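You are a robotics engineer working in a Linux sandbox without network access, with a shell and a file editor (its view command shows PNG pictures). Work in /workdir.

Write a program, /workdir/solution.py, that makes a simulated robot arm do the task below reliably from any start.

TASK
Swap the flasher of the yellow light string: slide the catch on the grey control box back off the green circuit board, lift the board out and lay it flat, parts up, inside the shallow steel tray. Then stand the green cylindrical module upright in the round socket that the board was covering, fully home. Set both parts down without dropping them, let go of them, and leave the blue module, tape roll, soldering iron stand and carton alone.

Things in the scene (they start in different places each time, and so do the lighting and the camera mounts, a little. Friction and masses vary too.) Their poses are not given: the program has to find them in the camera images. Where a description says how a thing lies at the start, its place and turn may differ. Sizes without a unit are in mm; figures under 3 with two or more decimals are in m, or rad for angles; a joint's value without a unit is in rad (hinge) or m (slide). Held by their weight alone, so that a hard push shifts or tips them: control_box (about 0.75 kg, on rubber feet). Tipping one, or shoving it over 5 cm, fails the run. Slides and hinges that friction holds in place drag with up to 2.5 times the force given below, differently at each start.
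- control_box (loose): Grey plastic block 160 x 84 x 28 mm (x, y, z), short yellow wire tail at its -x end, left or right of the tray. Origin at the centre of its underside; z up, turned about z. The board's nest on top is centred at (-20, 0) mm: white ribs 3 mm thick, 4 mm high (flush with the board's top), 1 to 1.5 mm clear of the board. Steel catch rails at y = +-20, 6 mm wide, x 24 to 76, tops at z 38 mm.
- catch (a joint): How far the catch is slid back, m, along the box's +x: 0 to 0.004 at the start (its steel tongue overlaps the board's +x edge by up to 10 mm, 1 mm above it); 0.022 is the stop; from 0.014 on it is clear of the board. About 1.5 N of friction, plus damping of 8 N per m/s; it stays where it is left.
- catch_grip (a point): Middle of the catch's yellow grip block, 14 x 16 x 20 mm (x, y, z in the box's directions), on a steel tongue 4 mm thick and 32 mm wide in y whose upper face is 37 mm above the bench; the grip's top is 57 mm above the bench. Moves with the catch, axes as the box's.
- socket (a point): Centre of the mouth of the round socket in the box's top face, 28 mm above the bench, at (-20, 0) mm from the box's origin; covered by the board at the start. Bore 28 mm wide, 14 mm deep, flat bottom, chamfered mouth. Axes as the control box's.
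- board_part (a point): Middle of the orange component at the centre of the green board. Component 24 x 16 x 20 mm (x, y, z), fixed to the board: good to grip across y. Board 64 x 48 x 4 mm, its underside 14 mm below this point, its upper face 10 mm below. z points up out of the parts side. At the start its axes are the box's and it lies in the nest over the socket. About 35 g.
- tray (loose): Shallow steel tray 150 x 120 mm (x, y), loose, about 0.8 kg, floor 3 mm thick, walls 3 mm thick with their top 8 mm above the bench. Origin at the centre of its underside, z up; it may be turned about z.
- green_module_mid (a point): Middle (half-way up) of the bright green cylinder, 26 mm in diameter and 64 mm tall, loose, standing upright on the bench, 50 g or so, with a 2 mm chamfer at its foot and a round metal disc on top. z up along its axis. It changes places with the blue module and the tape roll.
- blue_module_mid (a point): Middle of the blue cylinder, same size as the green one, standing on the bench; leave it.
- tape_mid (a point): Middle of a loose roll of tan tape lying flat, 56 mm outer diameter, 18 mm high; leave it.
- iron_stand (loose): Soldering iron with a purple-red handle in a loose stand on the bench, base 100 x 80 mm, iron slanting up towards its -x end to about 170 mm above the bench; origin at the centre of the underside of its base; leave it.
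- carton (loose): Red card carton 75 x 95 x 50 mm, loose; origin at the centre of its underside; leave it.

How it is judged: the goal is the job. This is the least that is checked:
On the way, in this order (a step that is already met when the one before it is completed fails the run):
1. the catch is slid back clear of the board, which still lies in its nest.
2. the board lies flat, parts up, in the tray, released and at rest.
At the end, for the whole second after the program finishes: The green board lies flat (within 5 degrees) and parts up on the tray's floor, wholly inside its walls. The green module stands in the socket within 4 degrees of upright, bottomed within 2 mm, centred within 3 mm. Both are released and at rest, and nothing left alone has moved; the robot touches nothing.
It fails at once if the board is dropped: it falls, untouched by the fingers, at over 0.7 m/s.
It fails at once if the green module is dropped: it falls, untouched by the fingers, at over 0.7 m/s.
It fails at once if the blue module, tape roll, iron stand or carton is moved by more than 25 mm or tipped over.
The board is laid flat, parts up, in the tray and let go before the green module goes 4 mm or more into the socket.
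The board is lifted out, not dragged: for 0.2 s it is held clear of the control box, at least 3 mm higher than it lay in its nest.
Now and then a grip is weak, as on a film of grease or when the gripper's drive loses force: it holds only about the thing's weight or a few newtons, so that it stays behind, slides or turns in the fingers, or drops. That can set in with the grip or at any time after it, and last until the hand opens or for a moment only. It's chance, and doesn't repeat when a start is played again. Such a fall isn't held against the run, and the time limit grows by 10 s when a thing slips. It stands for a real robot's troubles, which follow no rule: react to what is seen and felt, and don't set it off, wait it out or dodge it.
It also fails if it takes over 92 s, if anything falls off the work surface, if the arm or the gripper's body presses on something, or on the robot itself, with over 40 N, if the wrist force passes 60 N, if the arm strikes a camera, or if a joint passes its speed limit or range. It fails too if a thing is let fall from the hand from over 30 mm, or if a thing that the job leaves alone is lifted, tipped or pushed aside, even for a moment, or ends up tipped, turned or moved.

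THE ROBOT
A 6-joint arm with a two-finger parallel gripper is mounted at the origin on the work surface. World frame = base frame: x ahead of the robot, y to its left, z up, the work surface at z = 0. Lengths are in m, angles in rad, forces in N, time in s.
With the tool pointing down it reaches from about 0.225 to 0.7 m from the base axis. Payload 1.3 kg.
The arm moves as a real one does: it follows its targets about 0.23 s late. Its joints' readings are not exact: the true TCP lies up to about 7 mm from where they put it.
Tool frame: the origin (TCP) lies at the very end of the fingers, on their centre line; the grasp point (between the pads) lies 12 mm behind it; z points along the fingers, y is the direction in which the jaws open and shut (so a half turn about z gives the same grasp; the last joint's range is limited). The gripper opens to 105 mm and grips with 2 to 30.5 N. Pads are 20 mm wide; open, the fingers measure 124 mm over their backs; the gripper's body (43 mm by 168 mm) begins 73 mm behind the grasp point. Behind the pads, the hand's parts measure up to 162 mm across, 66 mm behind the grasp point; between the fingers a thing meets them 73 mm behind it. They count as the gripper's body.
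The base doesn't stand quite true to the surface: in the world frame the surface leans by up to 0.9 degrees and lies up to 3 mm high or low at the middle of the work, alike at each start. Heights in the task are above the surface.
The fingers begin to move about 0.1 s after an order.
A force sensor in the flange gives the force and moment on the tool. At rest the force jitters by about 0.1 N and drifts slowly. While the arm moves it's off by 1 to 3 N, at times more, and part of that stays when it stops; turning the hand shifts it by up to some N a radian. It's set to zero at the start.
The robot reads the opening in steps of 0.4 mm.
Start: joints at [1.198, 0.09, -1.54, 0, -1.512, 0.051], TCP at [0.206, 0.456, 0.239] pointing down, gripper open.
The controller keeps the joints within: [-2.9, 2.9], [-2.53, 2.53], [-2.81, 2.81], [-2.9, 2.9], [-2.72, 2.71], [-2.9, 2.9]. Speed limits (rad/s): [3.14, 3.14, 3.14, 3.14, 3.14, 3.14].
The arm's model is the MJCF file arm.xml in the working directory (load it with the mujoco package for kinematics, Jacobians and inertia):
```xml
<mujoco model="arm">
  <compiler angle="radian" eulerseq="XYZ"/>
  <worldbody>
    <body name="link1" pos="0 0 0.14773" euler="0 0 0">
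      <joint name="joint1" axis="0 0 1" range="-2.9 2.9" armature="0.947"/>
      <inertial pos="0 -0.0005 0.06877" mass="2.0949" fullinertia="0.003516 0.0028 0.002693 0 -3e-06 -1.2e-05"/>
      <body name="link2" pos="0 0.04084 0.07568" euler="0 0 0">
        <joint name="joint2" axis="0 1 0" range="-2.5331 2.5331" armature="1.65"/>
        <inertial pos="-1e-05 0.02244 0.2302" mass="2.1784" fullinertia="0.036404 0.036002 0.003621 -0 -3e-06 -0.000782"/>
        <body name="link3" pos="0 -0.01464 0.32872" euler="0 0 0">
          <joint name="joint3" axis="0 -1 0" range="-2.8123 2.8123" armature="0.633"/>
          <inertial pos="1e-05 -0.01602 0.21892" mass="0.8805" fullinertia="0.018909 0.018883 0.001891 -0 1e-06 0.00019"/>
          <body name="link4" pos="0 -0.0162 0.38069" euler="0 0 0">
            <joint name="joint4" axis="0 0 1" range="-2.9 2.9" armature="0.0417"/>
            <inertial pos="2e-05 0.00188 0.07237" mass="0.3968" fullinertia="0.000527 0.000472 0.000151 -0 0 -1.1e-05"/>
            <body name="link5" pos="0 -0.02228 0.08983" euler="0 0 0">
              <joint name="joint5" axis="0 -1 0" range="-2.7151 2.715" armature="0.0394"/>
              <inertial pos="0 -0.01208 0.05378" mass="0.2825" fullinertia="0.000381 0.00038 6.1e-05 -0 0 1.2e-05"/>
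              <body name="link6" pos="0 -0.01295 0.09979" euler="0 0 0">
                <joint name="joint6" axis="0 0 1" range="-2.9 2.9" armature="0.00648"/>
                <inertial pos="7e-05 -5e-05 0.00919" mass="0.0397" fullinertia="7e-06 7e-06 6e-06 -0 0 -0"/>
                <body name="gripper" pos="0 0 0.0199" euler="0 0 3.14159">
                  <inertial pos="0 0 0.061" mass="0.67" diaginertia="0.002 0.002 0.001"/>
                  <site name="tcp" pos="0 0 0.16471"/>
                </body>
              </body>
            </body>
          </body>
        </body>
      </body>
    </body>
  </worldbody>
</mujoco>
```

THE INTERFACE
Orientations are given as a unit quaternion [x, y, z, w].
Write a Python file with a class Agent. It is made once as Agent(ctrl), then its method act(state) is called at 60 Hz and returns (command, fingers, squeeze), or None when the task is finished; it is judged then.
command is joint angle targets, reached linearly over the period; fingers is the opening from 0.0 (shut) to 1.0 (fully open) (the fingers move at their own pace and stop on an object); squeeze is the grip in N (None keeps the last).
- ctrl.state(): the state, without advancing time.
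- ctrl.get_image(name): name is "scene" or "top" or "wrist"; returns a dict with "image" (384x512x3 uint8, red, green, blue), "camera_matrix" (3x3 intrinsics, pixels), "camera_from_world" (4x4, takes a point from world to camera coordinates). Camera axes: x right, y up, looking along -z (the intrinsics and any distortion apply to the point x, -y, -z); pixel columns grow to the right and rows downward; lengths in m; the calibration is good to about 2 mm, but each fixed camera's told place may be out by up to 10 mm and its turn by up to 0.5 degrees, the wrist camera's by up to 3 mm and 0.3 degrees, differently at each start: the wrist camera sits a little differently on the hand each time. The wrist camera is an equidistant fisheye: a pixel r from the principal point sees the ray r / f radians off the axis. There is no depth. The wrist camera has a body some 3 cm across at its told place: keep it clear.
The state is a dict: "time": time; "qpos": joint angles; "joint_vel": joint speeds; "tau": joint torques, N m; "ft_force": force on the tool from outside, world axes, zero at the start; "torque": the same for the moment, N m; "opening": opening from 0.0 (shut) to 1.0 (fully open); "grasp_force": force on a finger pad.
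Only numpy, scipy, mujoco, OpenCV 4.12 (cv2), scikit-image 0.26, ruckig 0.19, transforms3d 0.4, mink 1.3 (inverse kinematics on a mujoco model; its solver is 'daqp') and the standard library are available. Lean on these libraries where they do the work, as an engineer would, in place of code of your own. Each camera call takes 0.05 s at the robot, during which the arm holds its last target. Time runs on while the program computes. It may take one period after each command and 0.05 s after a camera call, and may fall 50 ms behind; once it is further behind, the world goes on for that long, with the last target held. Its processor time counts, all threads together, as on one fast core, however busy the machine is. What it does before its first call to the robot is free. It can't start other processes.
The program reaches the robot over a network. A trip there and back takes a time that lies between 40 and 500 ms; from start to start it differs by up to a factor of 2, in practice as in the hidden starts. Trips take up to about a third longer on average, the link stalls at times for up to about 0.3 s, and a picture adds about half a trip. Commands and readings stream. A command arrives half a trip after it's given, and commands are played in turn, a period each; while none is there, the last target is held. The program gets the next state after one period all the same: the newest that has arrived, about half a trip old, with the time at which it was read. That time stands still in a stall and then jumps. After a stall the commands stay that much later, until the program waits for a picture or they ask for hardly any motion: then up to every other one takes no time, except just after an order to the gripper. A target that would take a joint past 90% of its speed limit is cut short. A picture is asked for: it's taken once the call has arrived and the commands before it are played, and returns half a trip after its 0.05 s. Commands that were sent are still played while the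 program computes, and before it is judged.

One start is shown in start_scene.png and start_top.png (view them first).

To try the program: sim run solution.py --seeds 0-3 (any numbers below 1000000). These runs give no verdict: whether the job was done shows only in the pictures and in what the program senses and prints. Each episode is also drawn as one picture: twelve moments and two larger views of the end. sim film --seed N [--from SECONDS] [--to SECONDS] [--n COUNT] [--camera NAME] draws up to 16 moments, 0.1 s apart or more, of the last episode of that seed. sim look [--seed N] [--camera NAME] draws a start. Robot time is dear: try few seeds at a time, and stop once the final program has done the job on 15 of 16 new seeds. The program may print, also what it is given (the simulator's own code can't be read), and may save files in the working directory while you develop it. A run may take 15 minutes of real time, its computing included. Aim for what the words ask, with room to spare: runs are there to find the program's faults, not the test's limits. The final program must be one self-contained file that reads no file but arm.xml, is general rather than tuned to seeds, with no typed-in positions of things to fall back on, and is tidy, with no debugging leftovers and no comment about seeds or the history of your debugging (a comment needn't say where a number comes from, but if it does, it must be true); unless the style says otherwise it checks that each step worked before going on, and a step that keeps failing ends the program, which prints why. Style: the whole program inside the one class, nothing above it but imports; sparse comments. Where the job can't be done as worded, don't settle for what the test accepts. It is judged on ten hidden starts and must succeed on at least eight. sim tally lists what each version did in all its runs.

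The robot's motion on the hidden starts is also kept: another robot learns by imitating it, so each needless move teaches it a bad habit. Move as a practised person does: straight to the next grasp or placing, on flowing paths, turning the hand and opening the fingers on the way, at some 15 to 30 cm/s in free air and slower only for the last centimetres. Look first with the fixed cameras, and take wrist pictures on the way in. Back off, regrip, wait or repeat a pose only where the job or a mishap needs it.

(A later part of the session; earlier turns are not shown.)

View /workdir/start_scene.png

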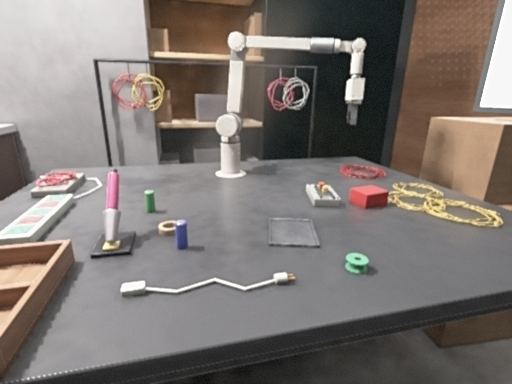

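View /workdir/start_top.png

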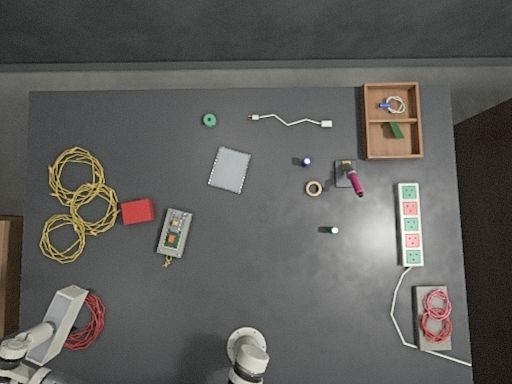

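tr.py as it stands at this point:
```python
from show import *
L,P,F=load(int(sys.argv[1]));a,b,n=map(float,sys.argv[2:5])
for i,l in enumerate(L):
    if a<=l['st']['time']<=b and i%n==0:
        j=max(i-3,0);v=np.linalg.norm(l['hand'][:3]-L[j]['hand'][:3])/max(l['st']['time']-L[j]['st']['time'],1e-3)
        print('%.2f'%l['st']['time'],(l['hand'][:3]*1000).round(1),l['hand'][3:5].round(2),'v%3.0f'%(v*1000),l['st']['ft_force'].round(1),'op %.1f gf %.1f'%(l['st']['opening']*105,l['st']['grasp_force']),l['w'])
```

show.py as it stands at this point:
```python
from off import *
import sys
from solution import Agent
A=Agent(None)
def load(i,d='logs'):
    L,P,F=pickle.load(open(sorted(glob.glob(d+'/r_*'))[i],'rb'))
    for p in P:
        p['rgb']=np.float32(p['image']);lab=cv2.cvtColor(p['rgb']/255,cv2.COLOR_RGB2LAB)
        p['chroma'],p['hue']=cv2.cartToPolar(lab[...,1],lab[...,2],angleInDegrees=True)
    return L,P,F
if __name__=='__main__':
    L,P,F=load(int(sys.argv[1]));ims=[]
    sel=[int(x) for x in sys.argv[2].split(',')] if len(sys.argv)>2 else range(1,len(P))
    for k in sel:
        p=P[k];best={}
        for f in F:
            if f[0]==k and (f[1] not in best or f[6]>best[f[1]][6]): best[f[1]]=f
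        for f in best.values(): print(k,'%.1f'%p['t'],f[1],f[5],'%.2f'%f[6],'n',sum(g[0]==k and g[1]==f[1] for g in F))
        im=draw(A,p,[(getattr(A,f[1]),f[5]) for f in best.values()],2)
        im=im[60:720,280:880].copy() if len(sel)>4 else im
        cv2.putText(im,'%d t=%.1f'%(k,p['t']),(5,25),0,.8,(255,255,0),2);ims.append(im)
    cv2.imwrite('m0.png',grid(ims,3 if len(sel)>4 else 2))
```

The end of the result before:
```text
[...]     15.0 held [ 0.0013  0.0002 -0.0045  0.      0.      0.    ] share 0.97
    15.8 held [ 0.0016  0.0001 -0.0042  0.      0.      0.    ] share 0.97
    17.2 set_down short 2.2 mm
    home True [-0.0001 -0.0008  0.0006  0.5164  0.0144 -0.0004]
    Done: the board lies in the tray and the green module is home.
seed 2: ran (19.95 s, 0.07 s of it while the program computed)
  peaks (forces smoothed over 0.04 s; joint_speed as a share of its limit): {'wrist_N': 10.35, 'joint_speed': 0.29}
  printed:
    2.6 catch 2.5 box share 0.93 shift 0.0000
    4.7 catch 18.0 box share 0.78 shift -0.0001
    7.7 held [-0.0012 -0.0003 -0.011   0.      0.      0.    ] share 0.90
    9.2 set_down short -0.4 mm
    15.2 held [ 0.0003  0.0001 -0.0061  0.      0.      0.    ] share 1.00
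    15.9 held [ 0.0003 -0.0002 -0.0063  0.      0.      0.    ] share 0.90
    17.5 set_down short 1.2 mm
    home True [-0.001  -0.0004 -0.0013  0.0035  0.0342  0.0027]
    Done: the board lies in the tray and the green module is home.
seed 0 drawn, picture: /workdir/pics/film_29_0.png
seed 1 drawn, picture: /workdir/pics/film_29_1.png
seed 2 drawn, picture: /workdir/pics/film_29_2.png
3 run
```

```bash
cd /workdir; python tr.py 0 12 17 5; python show.py 0
```

View /workdir/m0.png

```text
12.03 [ 591.3 -302.7   31. ] [0.94 0.  ] v 26 [-0.1 -0.5  0.3] op 52.1 gf 0.0 move_module/seat_module/pick/close
12.11 [ 591.5 -302.8   29.9] [0.94 0.  ] v 11 [-0.6 -0.5  0.4] op 45.9 gf 0.0 move_module/seat_module/pick/close
12.19 [ 591.6 -302.9   29.3] [0.94 0.  ] v  6 [-0.5 -0.   0.6] op 29.2 gf 0.0 move_module/seat_module/pick/close
12.28 [ 591.6 -302.9   29.3] [0.94 0.  ] v  0 [-0.8 -0.   1.3] op 25.5 gf 14.0 move_module/seat_module/best_pose
12.36 [ 591.7 -303.    29.3] [0.94 0.  ] v  1 [-0.7  0.2  1.4] op 25.5 gf 14.0 move_module/seat_module/carry/tick
12.44 [ 591.8 -303.    29.2] [0.94 0.  ] v  0 [-0.6 -0.1  2.3] op 25.5 gf 14.0 move_module/seat_module/carry/tick
12.53 [ 591.8 -303.    29.2] [ 0.94 -0.  ] v  0 [-0.9 -0.3  2.3] op 25.5 gf 14.0 move_module/seat_module/carry/tick
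12.61 [ 591.5 -302.8   29.3] [0.94 0.  ] v  6 [-0.2 -0.1  2.1] op 25.5 gf 13.9 move_module/seat_module/carry/tick
12.69 [ 589.1 -301.6   29.4] [0.94 0.  ] v 39 [-0.7  0.  -0.5] op 25.5 gf 14.0 move_module/seat_module/carry/tick
12.78 [ 587.1 -300.6   34.9] [0.94 0.  ] v 90 [-0.8 -0.2 -1.8] op 25.5 gf 14.0 move_module/seat_module/carry/wait/tick
12.86 [ 588.3 -301.2   49.1] [0.94 0.  ] v187 [-0.9  0.1 -1.5] op 25.5 gf 14.0 move_module/seat_module/carry/wait/tick
12.94 [ 590.2 -302.    66.7] [0.94 0.  ] v214 [ 0.2  0.4 -0.1] op 25.5 gf 14.0 move_module/seat_module/carry/wait/tick
13.03 [ 590.7 -302.3   82.6] [0.94 0.  ] v185 [-1.   0.3 -0.2] op 25.5 gf 14.0 move_module/seat_module/carry/wait/tick
13.11 [ 590.6 -300.5   95.8] [0.94 0.  ] v154 [-0.6 -0.3 -0.1] op 25.5 gf 14.0 move_module/seat_module/carry/wait/tick
13.19 [ 592.1 -293.8  106.4] [ 0.94 -0.  ] v158 [-0.9 -0.8  0.1] op 25.5 gf 14.0 move_module/seat_module/carry/wait/tick
13.28 [ 593.6 -281.1  113. ] [ 0.94 -0.  ] v180 [ 0.2 -0.6 -0.2] op 25.5 gf 14.0 move_module/seat_module/carry/wait/tick
13.36 [ 593.3 -262.8  114.9] [ 0.94 -0.  ] v230 [-0.3 -0.8 -0.5] op 25.5 gf 14.0 move_module/seat_module/carry/wait/tick
13.44 [ 593.8 -242.2  115.7] [ 0.94 -0.  ] v251 [-1.3 -1.1 -1.1] op 25.5 gf 14.0 move_module/seat_module/carry/wait/tick
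13.53 [ 594.5 -220.3  116.4] [ 0.94 -0.  ] v266 [-0.2 -0.8 -1.6] op 25.5 gf 14.0 move_module/seat_module/carry/wait/tick
13.61 [ 595.1 -197.7  116.7] [ 0.94 -0.  ] v273 [-0.5 -1.  -0.7] op 25.5 gf 14.0 move_module/seat_module/carry/wait/tick
13.69 [ 595.8 -174.7  116.9] [ 0.94 -0.  ] v277 [-0.1 -0.7 -1.2] op 25.5 gf 14.0 move_module/seat_module/carry/wait/tick
13.78 [ 596.4 -151.5  117. ] [ 0.94 -0.  ] v278 [-0.  -0.9 -0.4] op 25.5 gf 14.0 move_module/seat_module/carry/wait/tick
13.86 [ 596.9 -128.3  117.1] [ 0.94 -0.  ] v279 [-0.3 -0.4 -1.6] op 25.5 gf 14.0 move_module/seat_module/carry/wait/tick
13.94 [ 597.5 -105.   117.1] [ 0.94 -0.  ] v279 [-0.5 -0.4 -0.5] op 25.5 gf 14.0 move_module/seat_module/carry/wait/tick
14.03 [598.1 -81.8 117.1] [ 0.94 -0.  ] v279 [-0.9 -1.  -1.2] op 25.5 gf 14.0 move_module/seat_module/carry/wait/tick
14.11 [598.7 -58.5 117.2] [ 0.94 -0.  ] v279 [-0.  -1.1 -0.1] op 25.5 gf 14.0 move_module/seat_module/carry/wait/tick
14.19 [599.2 -35.2 117.2] [ 0.94 -0.  ] v280 [ 0.7 -0.9  1. ] op 25.5 gf 14.0 move_module/seat_module/carry/wait/tick
14.28 [599.8 -11.9 117.2] [ 0.94 -0.  ] v279 [-1.  -0.7  0.2] op 25.5 gf 14.0 move_module/seat_module/carry/wait/tick
14.36 [599.8  11.3 117.2] [ 0.94 -0.  ] v279 [-1.2 -0.4 -0.5] op 25.5 gf 14.0 move_module/seat_module/carry/wait/tick
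14.44 [599.6  34.5 117.8] [ 0.94 -0.  ] v279 [-1.2 -0.1 -1.4] op 25.5 gf 14.0 move_module/seat_module/carry/wait/tick
14.53 [600.4  57.8 119. ] [ 0.94 -0.  ] v280 [-1.   0.1 -0.7] op 25.5 gf 14.0 move_module/seat_module/carry/wait/tick
14.61 [601.   81.1 119.4] [ 0.94 -0.  ] v279 [-0.3 -0.3 -0.4] op 25.5 gf 14.0 move_module/seat_module/carry/wait/tick
14.69 [601.6 104.3 119.5] [ 0.94 -0.  ] v279 [-0.3 -1.  -0.6] op 25.5 gf 14.0 move_module/seat_module/carry/wait/tick
14.78 [602.2 127.6 119.5] [ 0.94 -0.  ] v279 [ 0.4 -0.5 -1. ] op 25.5 gf 14.0 move_module/seat_module/carry/wait/tick
14.86 [602.9 150.8 119.5] [ 0.94 -0.  ] v278 [-0.6 -0.7  0.2] op 25.5 gf 14.0 move_module/seat_module/carry/wait/tick
15.06 [603.8 198.7 115.5] [ 0.95 -0.  ] v192 [-0.1  0.7 -0.4] op 25.5 gf 14.0 move_module/seat_module/sight_box/fit/fit
15.14 [603.8 209.1 113. ] [ 0.95 -0.  ] v116 [-0.4 -0.7 -0.4] op 25.5 gf 14.0 move_module/seat_module/wait/tick
15.22 [604.1 216.8 110.9] [ 0.94 -0.  ] v 92 [-0.6 -0.3 -1.3] op 25.5 gf 14.0 move_module/seat_module/wait/tick
15.31 [604.3 222.8 109.3] [ 0.94 -0.  ] v 69 [-0.6  0.  -0.9] op 25.5 gf 14.0 move_module/seat_module/wait/tick
15.39 [603.7 226.  107.1] [0.94 0.  ] v 45 [-0.7 -0.6 -0.3] op 25.5 gf 14.0 move_module/seat_module/wait/tick
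15.47 [605.  228.3 104.3] [ 0.94 -0.  ] v 47 [-0.5 -0.7  0.5] op 25.5 gf 14.0 move_module/seat_module/wait/tick
15.56 [605.4 229.2  98.1] [ 0.94 -0.01] v 86 [-0.6 -0.6  0.2] op 25.5 gf 14.0 move_module/seat_module/wait/tick
15.76 [603.2 229.   79. ] [0.94 0.  ] v 94 [-0.5  0.7 -1. ] op 25.5 gf 14.0 move_module/seat_module/find_held/find_held/tick
15.84 [603.  229.1  75.6] [0.94 0.  ] v 34 [-0.8 -0.4 -0.7] op 25.5 gf 14.0 move_module/seat_module/set_down/set_down/tick
15.93 [603.1 229.3  74.3] [0.94 0.  ] v 14 [-1.   0.3 -0.6] op 25.5 gf 14.0 move_module/seat_module/set_down/set_down/tick
16.01 [603.2 229.4  73.6] [ 0.94 -0.  ] v  7 [-1.  -0.5  0.1] op 25.5 gf 14.0 move_module/seat_module/set_down/set_down/tick
16.09 [603.5 229.5  72.7] [ 0.94 -0.  ] v 12 [-1.1 -0.7 -0. ] op 25.5 gf 14.0 move_module/seat_module/set_down/set_down/tick
16.18 [603.6 229.5  71.1] [ 0.94 -0.  ] v 22 [-1.  -0.2  0.1] op 25.5 gf 14.0 move_module/seat_module/set_down/set_down/tick
16.26 [603.5 229.5  68.9] [ 0.94 -0.  ] v 28 [-0.7  0.1  0. ] op 25.5 gf 14.0 move_module/seat_module/set_down/set_down/tick
16.34 [603.4 229.5  66.4] [ 0.94 -0.  ] v 30 [-0.5 -0.4 -0.1] op 25.5 gf 14.0 move_module/seat_module/set_down/set_down/tick
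16.43 [603.4 229.5  64. ] [ 0.94 -0.  ] v 30 [-0.2 -0.7 -0.1] op 25.5 gf 14.0 move_module/seat_module/set_down/set_down/tick
16.51 [603.4 229.4  61.5] [ 0.94 -0.  ] v 30 [-0.9 -0.5 -0.3] op 25.5 gf 14.0 move_module/seat_module/set_down/set_down/tick
16.59 [603.5 229.5  59.1] [ 0.94 -0.  ] v 28 [-0.4  0.2  0. ] op 25.5 gf 13.9 move_module/seat_module/set_down/set_down/tick
16.68 [603.5 229.5  56.7] [ 0.94 -0.  ] v 29 [-0.9 -0.2  0.1] op 25.5 gf 13.9 move_module/seat_module/set_down/set_down/tick
16.76 [603.5 229.5  54.2] [ 0.94 -0.  ] v 29 [-0.2 -0.1 -0.1] op 25.5 gf 13.9 move_module/seat_module/set_down/set_down/tick
16.84 [603.5 229.4  52.1] [ 0.94 -0.  ] v 23 [-0.   0.2 -0.3] op 25.5 gf 13.9 move_module/seat_module/set_down/set_down/tick
16.93 [603.5 229.4  50.8] [ 0.94 -0.  ] v 15 [-0.1  0.1 -0.2] op 25.5 gf 13.9 move_module/seat_module/set_down/set_down/tick
1 2.3 box_edges [ 0.6222  0.2395 -0.0033  0.4177  0.0002 -0.0001] 0.95 n 1
2 4.3 box_edges [ 0.622   0.2415 -0.0032  0.4197  0.0002 -0.    ] 0.88 n 1
3 7.3 board_edges [ 0.6287  0.0515  0.0696  0.4179  0.0176 -0.0012] 0.90 n 1
3 7.3 tray_edges [ 0.6371 -0.0025 -0.0064  0.0318  0.0003  0.    ] 1.00 n 1
4 9.3 board_edges [ 0.6376 -0.0027 -0.0039  0.417   0.026  -0.0042] 0.97 n 1
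5 10.7 module_edges [ 0.5913 -0.3027  0.0232  0.      0.0064 -0.0116] 0.98 n 1
6 14.9 module_edges [0.604  0.1677 0.1145 0.9442 0.016  0.0019] 0.97 n 1
6 14.9 box_edges [ 0.6218  0.2387 -0.0039  0.4248 -0.0001  0.0001] 0.99 n 1
7 15.6 module_edges [0.6052 0.2306 0.084  0.9427 0.0132 0.0007] 0.97 n 1
7 15.6 box_edges [ 0.6227  0.2385 -0.0035  0.4283  0.0005  0.0007] 0.97 n 1
8 18.1 module_edges [0.6047 0.2293 0.043  0.9433 0.0146 0.0003] 0.87 n 1
8 18.1 box_edges [ 0.6227  0.2383 -0.0036  0.4269  0.0005  0.0005] 0.95 n 1
```

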